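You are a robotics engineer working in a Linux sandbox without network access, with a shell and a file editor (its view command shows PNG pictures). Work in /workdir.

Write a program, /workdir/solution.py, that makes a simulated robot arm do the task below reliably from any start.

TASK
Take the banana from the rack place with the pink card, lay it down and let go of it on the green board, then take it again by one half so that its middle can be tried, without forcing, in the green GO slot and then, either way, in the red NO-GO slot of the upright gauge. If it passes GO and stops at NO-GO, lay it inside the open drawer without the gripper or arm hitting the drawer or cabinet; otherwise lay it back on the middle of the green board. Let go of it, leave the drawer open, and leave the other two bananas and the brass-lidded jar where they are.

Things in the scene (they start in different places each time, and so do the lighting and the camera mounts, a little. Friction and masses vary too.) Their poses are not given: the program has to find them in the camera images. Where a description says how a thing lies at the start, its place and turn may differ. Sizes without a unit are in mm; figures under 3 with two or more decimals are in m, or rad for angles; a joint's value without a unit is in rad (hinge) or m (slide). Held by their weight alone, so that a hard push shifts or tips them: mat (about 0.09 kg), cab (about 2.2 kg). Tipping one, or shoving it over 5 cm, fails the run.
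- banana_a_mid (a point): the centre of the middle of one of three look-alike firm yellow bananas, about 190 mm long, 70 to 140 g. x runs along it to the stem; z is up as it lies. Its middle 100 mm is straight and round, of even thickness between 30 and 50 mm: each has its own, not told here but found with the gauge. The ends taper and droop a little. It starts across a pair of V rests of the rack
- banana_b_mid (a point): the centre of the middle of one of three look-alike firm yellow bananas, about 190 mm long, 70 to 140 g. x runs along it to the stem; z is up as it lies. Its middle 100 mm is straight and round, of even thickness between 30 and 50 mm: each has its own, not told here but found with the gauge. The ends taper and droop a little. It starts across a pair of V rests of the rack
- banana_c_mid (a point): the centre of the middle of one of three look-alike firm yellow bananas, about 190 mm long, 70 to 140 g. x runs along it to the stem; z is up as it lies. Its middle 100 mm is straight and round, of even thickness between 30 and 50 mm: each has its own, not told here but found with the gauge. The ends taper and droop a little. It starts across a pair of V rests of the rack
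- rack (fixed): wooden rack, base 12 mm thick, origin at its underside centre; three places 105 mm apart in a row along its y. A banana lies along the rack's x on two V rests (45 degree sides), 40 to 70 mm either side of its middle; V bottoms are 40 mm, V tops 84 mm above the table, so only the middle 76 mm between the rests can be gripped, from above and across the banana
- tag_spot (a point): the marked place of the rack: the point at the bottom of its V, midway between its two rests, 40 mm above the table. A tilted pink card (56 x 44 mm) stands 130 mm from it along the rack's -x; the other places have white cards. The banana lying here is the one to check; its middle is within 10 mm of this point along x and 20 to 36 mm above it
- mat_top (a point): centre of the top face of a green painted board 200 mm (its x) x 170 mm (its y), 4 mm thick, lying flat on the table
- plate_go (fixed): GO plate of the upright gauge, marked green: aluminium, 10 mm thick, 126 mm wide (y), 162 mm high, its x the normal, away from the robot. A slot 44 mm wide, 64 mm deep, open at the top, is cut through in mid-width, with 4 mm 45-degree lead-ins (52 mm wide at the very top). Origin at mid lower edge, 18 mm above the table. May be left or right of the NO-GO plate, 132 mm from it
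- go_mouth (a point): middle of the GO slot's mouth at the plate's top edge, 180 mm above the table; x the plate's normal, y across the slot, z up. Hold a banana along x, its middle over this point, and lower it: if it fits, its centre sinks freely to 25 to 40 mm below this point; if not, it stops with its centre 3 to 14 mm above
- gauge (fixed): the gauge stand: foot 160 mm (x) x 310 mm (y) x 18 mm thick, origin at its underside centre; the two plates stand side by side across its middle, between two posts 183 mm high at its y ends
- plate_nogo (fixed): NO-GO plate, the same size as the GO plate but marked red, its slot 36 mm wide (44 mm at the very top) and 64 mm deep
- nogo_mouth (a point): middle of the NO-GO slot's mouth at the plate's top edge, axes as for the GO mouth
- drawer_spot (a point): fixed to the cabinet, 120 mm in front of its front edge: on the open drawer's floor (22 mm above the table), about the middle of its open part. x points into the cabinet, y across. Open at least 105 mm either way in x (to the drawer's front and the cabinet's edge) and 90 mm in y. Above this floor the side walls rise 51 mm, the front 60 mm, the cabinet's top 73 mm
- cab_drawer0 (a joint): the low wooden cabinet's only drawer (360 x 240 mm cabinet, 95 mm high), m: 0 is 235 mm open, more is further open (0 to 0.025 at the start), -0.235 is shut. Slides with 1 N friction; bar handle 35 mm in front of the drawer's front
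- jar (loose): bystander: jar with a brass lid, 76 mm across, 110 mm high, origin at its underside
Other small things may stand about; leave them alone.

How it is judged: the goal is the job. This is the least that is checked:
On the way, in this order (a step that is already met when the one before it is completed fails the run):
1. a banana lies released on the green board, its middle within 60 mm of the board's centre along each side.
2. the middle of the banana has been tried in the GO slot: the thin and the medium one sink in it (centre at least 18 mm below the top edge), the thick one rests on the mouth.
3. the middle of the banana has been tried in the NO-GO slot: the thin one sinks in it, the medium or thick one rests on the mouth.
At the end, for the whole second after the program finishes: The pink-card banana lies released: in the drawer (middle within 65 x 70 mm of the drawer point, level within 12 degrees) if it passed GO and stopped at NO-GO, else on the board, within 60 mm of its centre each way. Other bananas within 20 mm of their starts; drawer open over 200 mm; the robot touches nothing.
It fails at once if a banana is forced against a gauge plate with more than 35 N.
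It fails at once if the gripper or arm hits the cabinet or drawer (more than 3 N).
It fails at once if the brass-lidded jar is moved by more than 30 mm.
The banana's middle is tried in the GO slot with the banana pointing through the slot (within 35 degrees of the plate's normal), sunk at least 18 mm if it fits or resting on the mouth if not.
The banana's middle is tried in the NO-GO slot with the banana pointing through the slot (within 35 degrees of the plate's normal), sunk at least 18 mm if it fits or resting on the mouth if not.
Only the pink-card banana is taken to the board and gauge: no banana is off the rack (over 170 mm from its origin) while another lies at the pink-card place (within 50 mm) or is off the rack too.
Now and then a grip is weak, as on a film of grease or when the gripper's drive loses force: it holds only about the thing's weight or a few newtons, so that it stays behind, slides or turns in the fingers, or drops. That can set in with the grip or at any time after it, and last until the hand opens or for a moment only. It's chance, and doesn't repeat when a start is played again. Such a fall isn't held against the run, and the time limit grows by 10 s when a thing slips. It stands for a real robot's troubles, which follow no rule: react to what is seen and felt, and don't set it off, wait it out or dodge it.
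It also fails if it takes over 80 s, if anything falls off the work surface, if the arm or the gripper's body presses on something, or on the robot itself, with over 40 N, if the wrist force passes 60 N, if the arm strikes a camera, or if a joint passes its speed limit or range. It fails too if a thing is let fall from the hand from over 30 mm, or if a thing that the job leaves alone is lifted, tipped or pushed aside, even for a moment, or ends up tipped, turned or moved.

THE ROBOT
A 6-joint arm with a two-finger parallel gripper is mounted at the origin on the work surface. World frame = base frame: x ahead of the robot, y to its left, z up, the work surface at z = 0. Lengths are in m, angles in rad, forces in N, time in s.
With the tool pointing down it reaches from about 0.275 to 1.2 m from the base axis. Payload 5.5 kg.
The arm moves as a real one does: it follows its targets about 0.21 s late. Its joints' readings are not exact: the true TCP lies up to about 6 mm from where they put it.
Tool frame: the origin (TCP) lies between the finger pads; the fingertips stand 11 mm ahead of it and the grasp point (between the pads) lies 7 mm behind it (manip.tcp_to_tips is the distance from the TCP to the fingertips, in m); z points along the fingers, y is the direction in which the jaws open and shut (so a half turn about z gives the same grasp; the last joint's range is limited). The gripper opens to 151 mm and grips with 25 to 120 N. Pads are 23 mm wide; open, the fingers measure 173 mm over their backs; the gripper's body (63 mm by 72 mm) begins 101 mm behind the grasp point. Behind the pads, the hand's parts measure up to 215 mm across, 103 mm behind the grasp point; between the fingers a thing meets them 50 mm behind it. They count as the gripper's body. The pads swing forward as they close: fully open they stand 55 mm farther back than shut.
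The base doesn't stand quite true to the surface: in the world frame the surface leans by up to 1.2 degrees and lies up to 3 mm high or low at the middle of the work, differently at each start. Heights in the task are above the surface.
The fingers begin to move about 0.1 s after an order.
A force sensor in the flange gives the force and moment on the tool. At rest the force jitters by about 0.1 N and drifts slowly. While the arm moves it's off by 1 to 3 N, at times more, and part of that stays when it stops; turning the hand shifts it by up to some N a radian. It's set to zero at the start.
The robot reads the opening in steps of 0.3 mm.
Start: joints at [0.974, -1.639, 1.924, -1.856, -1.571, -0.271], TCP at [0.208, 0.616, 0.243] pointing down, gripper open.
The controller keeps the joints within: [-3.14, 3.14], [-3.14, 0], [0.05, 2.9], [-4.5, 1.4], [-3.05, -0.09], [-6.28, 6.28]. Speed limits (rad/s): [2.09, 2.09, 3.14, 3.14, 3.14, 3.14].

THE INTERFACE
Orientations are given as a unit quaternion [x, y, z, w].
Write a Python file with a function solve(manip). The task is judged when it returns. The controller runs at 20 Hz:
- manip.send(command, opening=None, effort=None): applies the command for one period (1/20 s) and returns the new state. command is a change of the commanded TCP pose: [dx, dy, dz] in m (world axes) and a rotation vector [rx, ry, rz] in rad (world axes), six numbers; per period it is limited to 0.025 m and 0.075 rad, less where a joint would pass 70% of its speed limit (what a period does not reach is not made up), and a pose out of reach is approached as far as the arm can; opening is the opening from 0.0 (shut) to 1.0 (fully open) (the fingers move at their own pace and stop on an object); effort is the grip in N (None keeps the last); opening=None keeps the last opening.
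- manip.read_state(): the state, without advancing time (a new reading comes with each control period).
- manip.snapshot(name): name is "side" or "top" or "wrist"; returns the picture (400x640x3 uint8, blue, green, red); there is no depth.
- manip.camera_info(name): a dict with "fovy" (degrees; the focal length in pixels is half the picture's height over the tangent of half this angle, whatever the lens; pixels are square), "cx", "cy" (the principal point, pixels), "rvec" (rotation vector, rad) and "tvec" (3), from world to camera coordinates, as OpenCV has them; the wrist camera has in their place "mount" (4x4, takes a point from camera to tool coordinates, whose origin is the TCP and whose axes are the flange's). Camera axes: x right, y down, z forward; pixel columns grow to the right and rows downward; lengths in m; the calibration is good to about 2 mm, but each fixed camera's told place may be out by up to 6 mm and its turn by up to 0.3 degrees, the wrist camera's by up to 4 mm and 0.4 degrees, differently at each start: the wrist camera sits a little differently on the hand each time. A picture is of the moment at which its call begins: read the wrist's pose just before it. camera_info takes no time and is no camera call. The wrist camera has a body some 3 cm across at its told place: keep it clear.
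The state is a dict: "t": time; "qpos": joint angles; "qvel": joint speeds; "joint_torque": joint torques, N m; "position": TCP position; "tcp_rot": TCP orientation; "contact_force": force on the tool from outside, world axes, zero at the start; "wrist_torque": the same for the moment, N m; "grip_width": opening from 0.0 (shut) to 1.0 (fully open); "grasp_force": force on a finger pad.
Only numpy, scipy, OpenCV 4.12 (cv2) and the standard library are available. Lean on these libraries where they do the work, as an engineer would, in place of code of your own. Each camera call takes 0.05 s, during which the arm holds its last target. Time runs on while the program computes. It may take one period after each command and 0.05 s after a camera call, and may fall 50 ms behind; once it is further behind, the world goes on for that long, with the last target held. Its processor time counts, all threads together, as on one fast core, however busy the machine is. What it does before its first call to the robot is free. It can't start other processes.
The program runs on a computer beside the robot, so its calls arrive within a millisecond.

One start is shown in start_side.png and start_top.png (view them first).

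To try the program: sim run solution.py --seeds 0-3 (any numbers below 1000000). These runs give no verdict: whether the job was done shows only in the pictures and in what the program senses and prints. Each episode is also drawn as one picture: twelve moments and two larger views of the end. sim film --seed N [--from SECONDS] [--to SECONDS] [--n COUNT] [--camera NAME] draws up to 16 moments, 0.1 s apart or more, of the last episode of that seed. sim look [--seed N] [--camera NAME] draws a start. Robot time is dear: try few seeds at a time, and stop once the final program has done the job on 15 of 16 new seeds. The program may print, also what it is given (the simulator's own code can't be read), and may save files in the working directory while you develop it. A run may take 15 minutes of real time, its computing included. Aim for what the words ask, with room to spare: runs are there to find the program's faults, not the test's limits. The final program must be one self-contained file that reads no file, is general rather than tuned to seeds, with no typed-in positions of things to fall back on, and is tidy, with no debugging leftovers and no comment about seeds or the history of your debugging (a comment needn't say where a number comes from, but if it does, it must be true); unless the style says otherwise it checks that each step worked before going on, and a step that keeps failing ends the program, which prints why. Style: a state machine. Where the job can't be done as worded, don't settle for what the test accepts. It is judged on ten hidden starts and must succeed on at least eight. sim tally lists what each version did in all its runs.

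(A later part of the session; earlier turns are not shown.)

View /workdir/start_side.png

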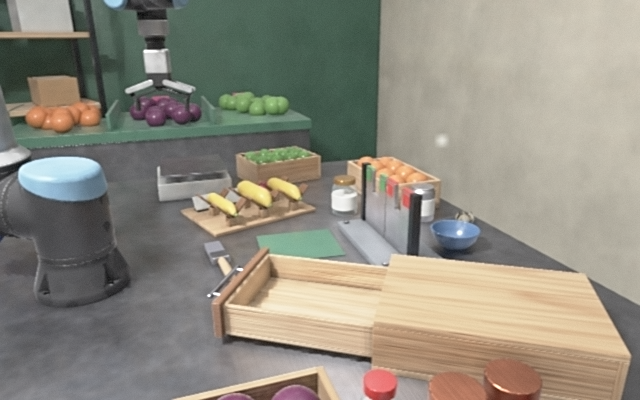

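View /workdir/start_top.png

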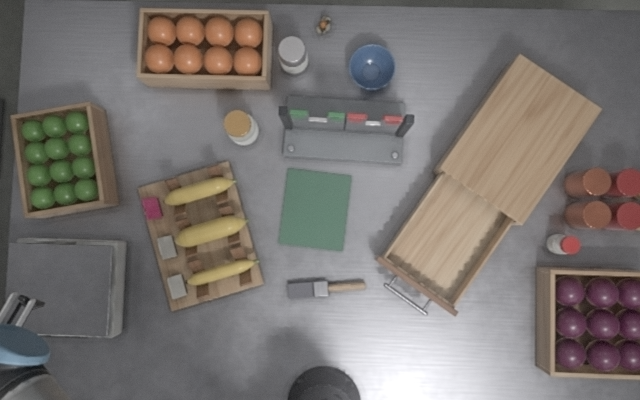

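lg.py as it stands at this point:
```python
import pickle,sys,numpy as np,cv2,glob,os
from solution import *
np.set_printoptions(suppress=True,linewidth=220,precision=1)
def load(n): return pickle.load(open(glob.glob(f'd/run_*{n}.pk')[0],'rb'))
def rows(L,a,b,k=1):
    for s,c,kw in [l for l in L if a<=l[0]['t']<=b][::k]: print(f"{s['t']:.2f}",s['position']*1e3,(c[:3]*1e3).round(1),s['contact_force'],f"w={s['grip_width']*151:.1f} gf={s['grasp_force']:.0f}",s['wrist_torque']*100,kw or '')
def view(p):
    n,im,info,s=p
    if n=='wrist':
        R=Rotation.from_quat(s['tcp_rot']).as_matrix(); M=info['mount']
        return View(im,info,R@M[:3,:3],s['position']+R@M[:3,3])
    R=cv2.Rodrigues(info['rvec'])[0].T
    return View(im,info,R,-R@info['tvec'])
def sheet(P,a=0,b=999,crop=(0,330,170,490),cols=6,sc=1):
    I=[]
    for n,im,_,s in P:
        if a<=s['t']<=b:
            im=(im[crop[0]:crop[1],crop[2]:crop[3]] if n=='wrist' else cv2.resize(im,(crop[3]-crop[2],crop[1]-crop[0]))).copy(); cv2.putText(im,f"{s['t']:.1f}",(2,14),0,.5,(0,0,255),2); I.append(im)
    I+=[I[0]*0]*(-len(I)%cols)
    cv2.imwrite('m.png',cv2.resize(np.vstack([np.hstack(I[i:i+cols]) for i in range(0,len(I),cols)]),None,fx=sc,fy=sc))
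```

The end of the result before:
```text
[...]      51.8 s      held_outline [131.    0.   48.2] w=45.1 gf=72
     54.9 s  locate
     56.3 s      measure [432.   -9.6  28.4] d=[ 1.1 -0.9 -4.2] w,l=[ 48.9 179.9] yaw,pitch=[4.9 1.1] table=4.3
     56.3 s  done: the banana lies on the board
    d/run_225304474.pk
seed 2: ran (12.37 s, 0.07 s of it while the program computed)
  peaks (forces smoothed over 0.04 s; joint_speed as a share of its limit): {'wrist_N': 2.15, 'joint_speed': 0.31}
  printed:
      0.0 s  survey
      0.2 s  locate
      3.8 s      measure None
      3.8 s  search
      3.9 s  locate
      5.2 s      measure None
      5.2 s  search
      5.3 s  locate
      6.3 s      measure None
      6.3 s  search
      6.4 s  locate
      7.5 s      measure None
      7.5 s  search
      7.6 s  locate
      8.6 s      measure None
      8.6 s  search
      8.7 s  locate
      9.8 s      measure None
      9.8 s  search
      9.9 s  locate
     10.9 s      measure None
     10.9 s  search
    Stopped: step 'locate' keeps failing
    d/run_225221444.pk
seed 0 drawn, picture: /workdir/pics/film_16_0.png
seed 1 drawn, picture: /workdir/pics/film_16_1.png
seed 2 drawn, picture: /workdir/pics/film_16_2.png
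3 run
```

```bash
cd /workdir; python3 -c "
from lg import *
L,P=load('221444')
O=[]
sc=Scene(view(P[0])); g=sc.target; print(g)
for p in P[1:3]+P[4:5]:
    v=view(p); m=v.banana_mask(g.mid,.05); print(find_bananas(v,m,g.mid[2])); O.append(np.vstack([p[1],cv2.cvtColor(m*255,8),cv2.applyColorMap(np.clip((v.hue-15)/45*255,0,255).astype(np.uint8),cv2.COLORMAP_TURBO)]))
cv2.imwrite('m.png',np.hstack(O))
L,P=load('304474'); rows(L,6.3,9.2,2); print(); rows(L,40,43.1,2); print(); rows(L,45.6,48.3,2)
L,P=load('274369'); print(); rows(L,10.3,10.9); rows(L,19.3,23.5,2)"
```

View /workdir/m.png

View /workdir/pics/film_16_1.png

```text
Banana(mid=array([0.4, 0.3, 0.1]), yaw=np.float64(-1.0387899958461713), width=np.float64(0.03303006162432978), length=np.float64(0.17794726186815718), pitch=0.0)
[Banana(mid=array([0.4, 0.3, 0.1]), yaw=np.float64(2.1104374629828437), width=np.float64(0.022312778977815216), length=np.float64(0.15421065848051338), pitch=0.0), Banana(mid=array([0.5, 0.4, 0.1]), yaw=np.float64(2.088771819891815), width=np.float64(0.03326314310857802), length=np.float64(0.16257833632510044), pitch=0.0), Banana(mid=array([0.6, 0.4, 0.1]), yaw=np.float64(2.0922095385137047), width=np.float64(0.024312558004756814), length=np.float64(0.15821230278248027), pitch=0.0)]
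[Banana(mid=array([0.6, 0.4, 0.1]), yaw=np.float64(2.100492442184999), width=np.float64(0.02247085709313429), length=np.float64(0.1544221105470709), pitch=0.0), Banana(mid=array([0.5, 0.4, 0.1]), yaw=np.float64(2.0968512818606375), width=np.float64(0.030460872646607025), length=np.float64(0.16255505727455735), pitch=0.0)]
[Banana(mid=array([0.6, 0.4, 0.1]), yaw=np.float64(2.104937987473195), width=np.float64(0.022914101351047232), length=np.float64(0.15531977500970973), pitch=0.0), Banana(mid=array([0.4, 0.3, 0.1]), yaw=np.float64(2.1050071100238243), width=np.float64(0.02045949492173764), length=np.float64(0.15397005838067462), pitch=0.0), Banana(mid=array([0.5, 0.4, 0.1]), yaw=np.float64(2.0953402100931675), width=np.float64(0.030881880839085496), length=np.float64(0.16540571353073152), pitch=0.0)]
6.31 [471.1 277.3  73. ] [0. 0. 0.] [-7.3  3.5 -0.1] w=69.6 gf=0 [ -0.9   3.3 -10. ] 
6.41 [471.1 277.2  72. ] [0. 0. 0.] [-7.6  3.5  0.2] w=69.6 gf=0 [-1.2  2.9 -9.2] 
6.51 [471.1 277.3  71.6] [0. 0. 0.] [-6.9  3.4  0.2] w=69.6 gf=0 [-1.5  2.6 -8.6] 
6.61 [471.1 277.2  71.5] [0. 0. 0.] [-10.6   0.5   2.6] w=58.7 gf=2 [-120.9  147.7   -9.2] {'opening': np.float64(0.3829816302814118)}
6.71 [470.6 276.7  71.3] [0. 0. 0.] [-7.3  3.1  0.7] w=57.8 gf=0 [-11.7   5.8  -7.5] 
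6.81 [469.6 275.9  71.4] [0. 0. 0.] [-6.5  3.8 -0.1] w=58.7 gf=0 [-1.6  4.  -7.3] 
6.91 [468.8 275.3  71.4] [0. 0. 0.] [-6.8  3.6 -0. ] w=58.7 gf=0 [-1.4  3.9 -6.9] {'opening': 0.3838788272700125}
7.01 [468.5 275.   71.4] [0. 0. 0.] [-6.3  3.5  0.2] w=58.1 gf=0 [-0.8  3.2 -7. ] {'opening': 0.3746073040912046}
7.11 [468.3 274.8  71.4] [0. 0. 0.] [-6.3  3.8  0.3] w=56.5 gf=0 [-0.7  3.1 -6.9] {'opening': 0.36533578091239666}
7.21 [468.2 274.8  71.4] [0. 0. 0.] [-6.5  3.4  0.2] w=55.0 gf=0 [-0.7  2.9 -7. ] {'opening': 0.3560642577335887}
7.31 [468.2 274.7  71.4] [0. 0. 0.] [-6.4  3.7  0.5] w=53.8 gf=0 [-0.6  3.1 -7.4] {'opening': 0.34679273455478077}
7.41 [468.2 274.7  71.4] [0. 0. 0.] [-6.4  3.4  0.3] w=52.3 gf=0 [-0.7  2.5 -7.1] {'opening': 0.3375212113759728}
7.51 [468.1 274.6  71.3] [0. 0. 0.] [-8.6  1.7  2.1] w=51.1 gf=1 [-69.6  75.5  -7.9] {'opening': 0.3282496881971649}
7.61 [467.7 274.3  71.1] [-0.8 -0.7  0. ] [-11.5  -1.1   3.2] w=49.6 gf=3 [-191.4  195.1   -6.1] {'opening': 0.33444297082228125}
7.71 [467.7 274.4  71.2] [0. 0. 0.] [-6.   3.8  0.5] w=50.5 gf=0 [ 2.3 -2.6 -7.7] 
7.81 [467.6 274.3  71.3] [0. 0. 0.] [-6.3  3.6  0.5] w=50.5 gf=0 [-1.8  3.  -6.9] 
7.91 [467.5 274.2  71.4] [0. 0. 0.] [-6.2  3.4  0.3] w=50.5 gf=0 [-1.2  2.1 -7. ] {'opening': 0.32517144764347333}
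8.01 [467.4 274.   71.3] [0. 0. 0.] [-7.9  2.   1.9] w=49.3 gf=1 [-58.2  64.7  -7.7] {'opening': 0.31589992446466536}
8.11 [467.  273.7  71.1] [-0.2 -0.2  0. ] [-10.9  -0.8   4.6] w=47.8 gf=4 [-166.2  177.3   -7.1] {'opening': 0.3204244031830239}
8.21 [467.1 273.8  71.3] [0. 0. 0.] [-7.5  2.5  0.8] w=48.4 gf=1 [-50.8  40.3  -7.4] 
8.31 [467.1 273.8  71.3] [0. 0. 0.] [-7.4  2.6  0.8] w=48.4 gf=1 [-41.9  36.1  -7.3] 
8.41 [467.1 273.8  71.3] [0. 0. 0.] [-7.3  2.8  0.6] w=48.4 gf=1 [-33.7  28.9  -7. ] {'opening': 0.311152880004216}
8.51 [467.  273.7  71.3] [0. 0. 0.] [-10.7   0.7   5.5] w=47.5 gf=14 [-102.4  160.7  -10. ] {'opening': 0.301881356825408}
8.61 [467.  273.7  71.4] [0. 0. 0.] [-11.4   1.    7. ] w=46.9 gf=25 [-96.7 180.4 -10.5] 
8.71 [466.9 273.7  71.4] [0. 0. 0.] [-8.2  2.2  1.8] w=47.5 gf=10 [-43.6  54.9  -9.3] 
8.81 [466.9 273.7  71.3] [0. 0. 0.] [-7.6  3.   1.3] w=47.5 gf=10 [-28.9  34.5  -9.2] {'opening': 0.0, 'effort': 70.0}
8.91 [467.  273.6  71.7] [0. 0. 0.] [-17.   -0.1  18.2] w=45.1 gf=70 [-133.1  380.5  -18.4] 
9.01 [467.  273.6  71.7] [0. 0. 0.] [-14.8   0.6  14. ] w=45.1 gf=70 [-110.5  309.9  -17.4] 
9.16 [467.  273.6  71.7] [0.  0.  1.7] [-14.3   0.8  13.4] w=45.1 gf=70 [-105.9  296.1  -17.9] 

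40.01 [ 653.1 -114.7  188.8] [ 0.   0.  -0.3] [-5.3  0.2 -0.8] w=45.1 gf=72 [-4.6  5.2 -1.8] 
40.11 [ 653.1 -114.7  188.3] [ 0.   0.  -0.3] [-5.2  0.1 -0.6] w=45.1 gf=72 [-4.6  6.  -2.4] 
40.21 [ 653.1 -114.7  187.8] [ 0.   0.  -0.3] [-5.4  0.4 -0.2] w=45.1 gf=72 [-5.6  6.1 -2.8] 
40.31 [ 653.1 -114.7  187.2] [ 0.   0.  -0.3] [-5.2  0.3 -0.6] w=45.1 gf=72 [-4.5  5.5 -1.7] 
40.41 [ 653.1 -114.7  186.6] [ 0.   0.  -0.3] [-5.3  0.2 -0.3] w=45.1 gf=72 [-4.3  5.7 -2.4] 
40.51 [ 653.1 -114.7  186. ] [ 0.   0.  -0.3] [-5.2  0.4 -0.6] w=45.1 gf=72 [-4.6  6.  -2.1] 
40.61 [ 653.1 -114.7  185.4] [ 0.   0.  -0.3] [-4.9  0.1 -0.3] w=45.1 gf=72 [-3.8  4.8 -2.2] 
40.71 [ 653.1 -114.7  184.8] [ 0.   0.  -0.3] [-5.   0.3 -0.5] w=45.1 gf=72 [-5.1  4.9 -1.6] 
40.81 [ 653.1 -114.7  184.3] [ 0.   0.  -0.3] [-4.9  0.4 -0.5] w=45.1 gf=72 [-4.7  5.3 -0.2] 
40.91 [ 653.1 -114.7  183.7] [ 0.   0.  -0.3] [-4.5  0.5 -0.1] w=45.1 gf=72 [-4.7  4.5 -1.9] 
41.01 [ 653.1 -114.7  183. ] [ 0.   0.  -0.3] [-4.4  0.5 -0.5] w=45.1 gf=72 [-5.2  5.5 -2. ] 
41.11 [ 653.1 -114.7  182.5] [ 0.   0.  -0.3] [-4.8  0.1 -0.4] w=45.1 gf=72 [-4.4  5.1 -1.9] 
41.21 [ 653.1 -114.7  181.8] [ 0.   0.  -0.3] [-4.7 -0.2 -0.3] w=45.1 gf=72 [-4.7  4.3 -2.2] 
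41.31 [ 653.1 -114.7  181.2] [ 0.   0.  -0.3] [-4.4  0.3 -0.2] w=45.1 gf=72 [-4.7  5.4 -1.4] 
41.41 [ 653.1 -114.7  180.6] [ 0.   0.  -0.3] [-5.1  0.1 -0. ] w=45.1 gf=72 [-8.3  4.8 -1.7] 
41.51 [ 653.2 -114.8  180.2] [ 0.  -0.  -0.3] [-5.2 -0.7  0.8] w=45.1 gf=72 [-39.6   5.1  -4.4] 
41.61 [ 653.2 -114.9  179.6] [ 0.  -0.  -0.3] [-5.4 -1.5  1.6] w=45.1 gf=72 [-69.6   5.9  -8.1] 
41.71 [ 653.3 -115.   179.3] [ 0.  -0.  -0.1] [-5.3 -1.8  1.7] w=45.1 gf=72 [-79.6   0.9  -9.1] 
41.81 [ 653.3 -115.1  179.4] [ 0.  -0.1 -0.1] [-5.2 -1.3  1.1] w=45.1 gf=72 [-63.6  -9.1  -8.2] 
41.91 [ 653.2 -115.1  179.4] [ 0.  -0.  -0.1] [-5.2 -1.1  0.9] w=45.1 gf=72 [-45.5 -11.3  -6.9] 
42.01 [ 653.3 -115.2  179.3] [ 0.  -0.  -0.1] [-5.1 -0.7  0.9] w=45.1 gf=72 [-39.6  -3.4  -5.6] 
42.11 [ 653.3 -115.2  179.2] [ 0.  -0.  -0.1] [-5.3 -0.9  1.1] w=45.1 gf=72 [-43.2  -0.3  -5.4] 
42.21 [ 653.3 -115.3  178.9] [ 0.  -0.  -0.1] [-5.2 -1.   1.2] w=45.1 gf=72 [-47.    1.4  -6.5] 
42.31 [ 653.3 -115.3  178.8] [ 0.  -0.  -0.1] [-5.2 -0.9  1.9] w=45.1 gf=72 [-35.1   9.4  -5.2] 
42.41 [ 653.3 -115.3  178.6] [ 0.  -0.  -0.1] [-5.9 -0.2  2.6] w=45.1 gf=72 [-20.3  21.1  -3.1] 
42.51 [ 653.3 -115.4  178.5] [ 0.  0. -0.] [-6.   0.2  3.2] w=45.1 gf=72 [-9.2 31.1 -2. ] 
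42.61 [ 653.3 -115.4  178.4] [ 0.  0. -0.] [-6.6  0.2  3.7] w=45.1 gf=72 [-2.6 36.2 -2.4] 
42.71 [ 653.3 -115.4  178.4] [0. 0. 0.] [-6.6  0.3  3.7] w=45.1 gf=73 [ 0.2 42.9 -2.1] 
42.81 [ 653.3 -115.4  178.4] [0. 0. 0.] [-6.6  0.2  3.7] w=45.1 gf=73 [ 1.9 44.5 -1.4] 
42.91 [ 653.3 -115.4  178.4] [0. 0. 0.] [-6.7  0.3  3.8] w=45.1 gf=73 [ 2.4 45.5 -1.9] 
43.01 [ 653.3 -115.4  178.4] [0. 0. 0.] [-6.8  0.3  3.8] w=45.1 gf=73 [ 1.5 43.5 -2. ] 

45.61 [650.6  17.3 193.7] [ 0.   0.  -0.3] [-4.4  0.1 -0.5] w=45.1 gf=72 [-4.4  4.5 -1.3] 
45.71 [650.6  17.3 193.5] [ 0.   0.  -0.3] [-4.3 -0.1 -0.5] w=45.1 gf=72 [-4.6  4.6 -2.7] 
45.81 [650.6  17.3 193.1] [ 0.   0.  -0.3] [-4.7 -0.2 -0.5] w=45.1 gf=72 [-4.3  4.8 -1.9] 
45.91 [650.6  17.3 192.6] [ 0.   0.  -0.3] [-4.9 -0.2 -0.5] w=45.1 gf=72 [-4.2  4.2 -2.9] 
46.01 [650.7  17.3 192. ] [ 0.   0.  -0.3] [-5.1 -0.2 -0.7] w=45.1 gf=72 [-3.9  4.8 -2.7] 
46.11 [650.6  17.3 191.4] [ 0.   0.  -0.3] [-5.3  0.6 -0.8] w=45.1 gf=72 [-3.5  5.7 -1.5] 
46.21 [650.6  17.3 190.8] [ 0.   0.  -0.3] [-5.3 -0.3 -0.8] w=45.1 gf=72 [-3.6  5.  -2.6] 
46.31 [650.6  17.3 190.2] [ 0.   0.  -0.3] [-5.8 -0.2 -0.3] w=45.1 gf=72 [-3.8  5.2 -2.1] 
46.41 [650.6  17.3 189.6] [ 0.   0.  -0.3] [-5.4  0.2 -0.4] w=45.1 gf=72 [-4.5  5.2 -3. ] 
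46.51 [650.6  17.3 189. ] [ 0.   0.  -0.3] [-5.2 -0.2 -0.3] w=45.1 gf=72 [-5.  5. -3.] 
46.61 [650.6  17.3 188.4] [ 0.   0.  -0.3] [-5.3 -0.4 -0.2] w=45.1 gf=72 [-4.8  5.3 -3. ] 
46.71 [650.6  17.3 187.8] [ 0.   0.  -0.3] [-5.  -0.4 -0.6] w=45.1 gf=72 [-4.4  5.  -2.3] 
46.81 [650.7  17.3 187.3] [ 0.   0.  -0.3] [-4.7 -0.1 -0.4] w=45.1 gf=72 [-4.9  4.9 -3. ] 
46.91 [650.6  17.3 186.7] [ 0.   0.  -0.3] [-4.9 -0.1 -0.4] w=45.1 gf=72 [-3.9  4.7 -1.5] 
47.01 [650.6  17.3 186. ] [ 0.   0.  -0.3] [-5.1 -0.1 -0.1] w=45.1 gf=72 [-4.   5.  -2.1] 
47.11 [650.7  17.3 185.5] [ 0.   0.  -0.3] [-5.2  1.3  1.5] w=45.1 gf=72 [40.7 19.   1.6] 
47.21 [650.7  17.4 185.2] [-0.  0. -0.] [-6.   1.7  2.7] w=45.1 gf=73 [61.4 29.1  3.3] 
47.31 [650.7  17.4 185.3] [-0.   0.  -0.1] [-5.1  1.2  1. ] w=45.1 gf=73 [45.4  2.1  2.3] 
47.41 [650.7  17.4 185.3] [-0.   0.  -0.1] [-4.8  0.7  0.9] w=45.1 gf=73 [31.6 -8.7  1.3] 
47.51 [650.7  17.5 185.3] [ 0.   0.  -0.1] [-5.   0.7  1.4] w=45.1 gf=73 [28.2  2.   1.5] 
47.61 [650.7  17.5 185.2] [ 0.   0.  -0.1] [-5.7  0.6  2.1] w=45.1 gf=73 [31.  22.1 -0.2] 
47.71 [650.7  17.5 185.1] [ 0.  0. -0.] [-6.2  0.8  3.3] w=45.1 gf=73 [36.9 43.2  0.6] 
47.81 [650.7  17.5 185. ] [-0.  0.  0.] [-6.7  1.1  4.2] w=45.1 gf=73 [40.4 59.2  1. ] 
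47.91 [650.8  17.5 184.9] [-0.  0.  0.] [-6.9  1.1  4.2] w=45.1 gf=73 [41.4 65.   1.5] 
48.01 [650.8  17.5 185. ] [-0.  0.  0.] [-6.6  1.   4.2] w=45.1 gf=73 [38.7 62.7  0.5] 
48.11 [650.8  17.5 185. ] [0. 0. 0.] [-6.5  0.9  3.7] w=45.1 gf=73 [34.5 53.6  0.3] 
48.21 [650.8  17.5 185.1] [0. 0. 0.] [-5.8  0.9  3.5] w=45.1 gf=73 [30.  43.7  0.8] 

10.32 [499.2  44.7 240. ] [ 1.1 -5.6  0. ] [  5.  -10.9  -1.2] w=27.8 gf=71 [-64.  -24.1  -8.3] 
10.37 [501.3  32.  240. ] [ 0.5 -2.8  0. ] [  5.2 -10.8  -1.8] w=27.8 gf=71 [-65.8 -24.4  -7.6] 
10.42 [502.9  21.6 239.9] [0. 0. 0.] [ 5.1 -9.8 -0.5] w=27.8 gf=71 [-69.8 -24.6  -8.1] 
10.47 [504.1  13.8 239.9] [0. 0. 0.] [ 6.1 -9.1 -1.2] w=27.8 gf=71 [-64.9 -25.1  -7.7] 
10.52 [504.9   8.2 239.9] [0. 0. 0.] [ 5.  -9.6 -1.3] w=27.8 gf=71 [-57.4 -21.   -7.9] 
10.57 [505.4   4.5 239.9] [0. 0. 0.] [ 5.2 -9.4 -0.9] w=27.8 gf=71 [-49.6 -21.   -8.4] 
10.62 [505.7   2.1 239.9] [0. 0. 0.] [ 5.2 -8.9 -0.7] w=31.4 gf=11 [-42.5 -17.7  -8.6] 
10.67 [505.9   0.5 239.9] [0. 0. 0.] [ 5.7 -8.7 -0.2] w=31.4 gf=6 [-39.7 -20.1  -8.4] 
10.72 [506.   -0.6 239.9] [0. 0. 0.] [ 5.  -8.3 -0.3] w=27.2 gf=76 [-35.6 -16.9  -8.4] 
10.77 [506.1  -1.2 239.9] [0. 0. 0.] [ 4.6 -8.  -0.6] w=27.2 gf=76 [-33.4 -17.9  -7.8] 
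10.82 [506.1  -1.6 239.9] [0. 0. 0.] [ 4.7 -8.1 -0.8] w=27.2 gf=76 [-33.  -17.7  -8.2] 
19.32 [470.2  13.8  68.7] [ 0.   0.  -2.9] [ 4.5 -8.3 -0.5] w=53.8 gf=0 [-31.  -15.   -7.6] 
19.42 [470.4  13.7  66. ] [ 0.   0.  -2.9] [ 5.  -8.1  0.2] w=53.8 gf=0 [-31.7 -17.4  -8.7] 
19.52 [470.4  13.7  61.9] [ 0.   0.  -2.9] [ 5.3 -8.   0.8] w=53.8 gf=0 [-29.9 -18.8  -8.7] 
19.62 [470.4  13.7  56.8] [ 0.   0.  -2.9] [ 5.4 -7.6  0.3] w=53.8 gf=0 [-30.3 -19.4  -8.5] 
19.72 [470.4  13.7  51.4] [ 0.   0.  -2.9] [ 4.5 -8.2  0.3] w=53.8 gf=0 [-30.9 -17.6  -9. ] 
19.82 [470.4  13.7  45.9] [ 0.   0.  -2.9] [ 4.6 -8.7  0.3] w=53.8 gf=0 [-32.5 -16.7  -8.9] 
19.92 [470.4  13.7  40.2] [ 0.   0.  -2.9] [ 5.1 -8.5  0.4] w=53.8 gf=0 [-31.1 -18.1  -9.8] 
20.02 [470.4  13.7  34.5] [0. 0. 0.] [ 4.9 -7.7 -0.8] w=53.8 gf=0 [-30.8 -17.9  -8.4] 
20.12 [470.2  13.8  30. ] [0. 0. 0.] [ 4.9 -7.9 -0.3] w=53.8 gf=0 [-30.  -16.5  -8.2] 
20.22 [470.2  13.8  27.8] [0. 0. 0.] [ 4.7 -8.2 -0. ] w=53.8 gf=0 [-32.8 -17.1  -8.4] 
20.32 [470.2  13.8  26.8] [0. 0. 0.] [ 5.2 -8.3  0. ] w=53.8 gf=0 [-31.8 -17.   -9.5] 
20.42 [470.3  13.8  26.4] [ 0.   0.  -0.5] [ 5.1 -8.4  0.1] w=53.8 gf=0 [-32.8 -17.3  -8.4] 
20.52 [470.3  13.7  25.8] [ 0.   0.  -0.5] [ 5.2 -8.4 -0. ] w=53.8 gf=0 [-32.6 -17.8  -8.7] 
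20.62 [470.3  13.7  25. ] [ 0.   0.  -0.5] [ 5.6 -8.1 -0.2] w=53.8 gf=0 [-31.7 -18.2  -8.3] 
20.72 [470.3  13.8  24.1] [ 0.   0.  -0.5] [ 5.4 -8.  -0.2] w=53.8 gf=0 [-30.5 -19.4  -8.4] 
20.82 [470.3  13.8  23.1] [ 0.   0.  -0.5] [ 5.  -8.1  0.2] w=53.8 gf=0 [-31.2 -16.9  -8.8] 
20.92 [470.3  13.8  22.1] [ 0.   0.  -0.5] [ 4.5 -8.  -0.3] w=53.8 gf=0 [-31.7 -15.9  -8.7] 
21.02 [470.3  13.7  21.1] [ 0.   0.  -0.5] [ 4.8 -7.8  0.2] w=53.8 gf=0 [-31.1 -17.   -8.5] 
21.12 [470.3  13.7  20.2] [ 0.   0.  -0.5] [ 4.9 -7.8 -0. ] w=53.8 gf=0 [-30.8 -16.9  -8.5] 
21.22 [470.3  13.8  19.1] [ 0.   0.  -0.5] [ 5.4 -8.1  0.8] w=53.8 gf=0 [-30.3 -18.   -8.5] 
21.32 [470.3  13.8  18.1] [ 0.   0.  -0.5] [ 4.5 -7.3 -0.1] w=53.8 gf=0 [-29.5 -16.3  -8.1] 
21.42 [470.3  13.8  17.1] [ 0.   0.  -0.5] [ 5.1 -7.5  0.6] w=53.8 gf=0 [-29.4 -18.4  -8.4] 
21.52 [470.3  13.8  16.1] [ 0.   0.  -0.5] [ 4.9 -7.7  0. ] w=53.8 gf=0 [-30.1 -16.7  -8.2] 
21.62 [470.3  13.8  15.2] [ 0.   0.  -0.5] [ 5.1 -7.7 -0.3] w=53.8 gf=0 [-31.6 -17.9  -8.3] 
21.72 [470.6  13.7  14.4] [0.1 0.  2. ] [ 1.8 -6.5 13.9] w=53.8 gf=7 [56.5 99.8  2. ] 
21.82 [470.8  13.7  14.8] [0.  0.  1.9] [ 5.1 -7.2  4.3] w=53.8 gf=2 [-10.7  -4.5  -6.6] 
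21.92 [470.3  13.8  16.2] [0.  0.  1.9] [ 4.9 -7.8  0.3] w=53.8 gf=0 [-30.8 -15.4  -8.1] 
22.02 [470.4  13.8  19. ] [0. 0. 0.] [ 5.  -7.8 -0.2] w=53.8 gf=0 [-30.6 -16.6  -7.9] 
22.12 [470.5  13.8  20.9] [0. 0. 0.] [ 5.2 -8.2 -0.2] w=53.8 gf=0 [-31.  -16.8  -8.3] 
22.22 [470.4  13.8  21.8] [0. 0. 0.] [ 5.  -8.  -0.4] w=42.9 gf=0 [-31.6 -16.1  -8.8] {'opening': 0.2780254350924434}
22.32 [470.4  13.8  22.1] [0. 0. 0.] [ 4.9 -7.7 -0.3] w=42.0 gf=0 [-30.4 -16.5  -8.3] {'opening': 0.2687539119136354}
22.42 [470.4  13.8  22.3] [0. 0. 0.] [ 5.  -7.8 -0.4] w=40.5 gf=0 [-30.5 -16.8  -8.2] {'opening': 0.2594823887348275}
22.52 [470.4  13.8  22.3] [0. 0. 0.] [ 5.  -7.5 -0.4] w=39.3 gf=0 [-30.5 -17.9  -9. ] {'opening': 0.25021086555601957}
22.62 [470.4  13.8  22.3] [0. 0. 0.] [ 5.1 -7.8 -0.4] w=37.8 gf=0 [-31.  -17.7  -8.3] {'opening': 0.2409393423772116}
22.72 [470.4  13.8  22.3] [0. 0. 0.] [ 5.1 -7.9 -0.4] w=36.3 gf=0 [-31.4 -18.1  -8.3] {'opening': 0.23166781919840368}
22.82 [470.4  13.8  22.4] [0. 0. 0.] [ 5.2 -7.5 -0.7] w=35.1 gf=0 [-31.1 -16.6  -8.8] {'opening': 0.22239629601959574}
22.92 [470.4  13.8  22.4] [0. 0. 0.] [ 5.1 -7.8 -0.5] w=33.6 gf=0 [-31.  -16.5  -8. ] {'opening': 0.2131247728407878}
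23.02 [470.4  13.8  22.4] [0. 0. 0.] [ 5.  -7.8 -0.3] w=32.1 gf=0 [-30.2 -17.2  -8.6] {'opening': 0.20385324966197987}
23.12 [470.5  13.8  22.5] [0. 0. 0.] [ 4.1 -7.6  2.8] w=31.1 gf=13 [-15.8  21.1 -11.3] {'opening': 0.19458172648317193}
23.22 [470.6  13.7  22.6] [0. 0. 0.] [ 3.2 -7.   5.5] w=30.2 gf=30 [ -6.7  48.3 -13.1] 
23.32 [471.1  13.6  23. ] [0. 0. 0.] [ 2.1 -6.6 12.2] w=28.1 gf=70 [ 13.1  90.5 -10. ] 
23.42 [471.1  13.6  23. ] [0. 0. 0.] [ 2.  -6.7 12.2] w=28.1 gf=70 [ 13.   90.3 -11. ]
```

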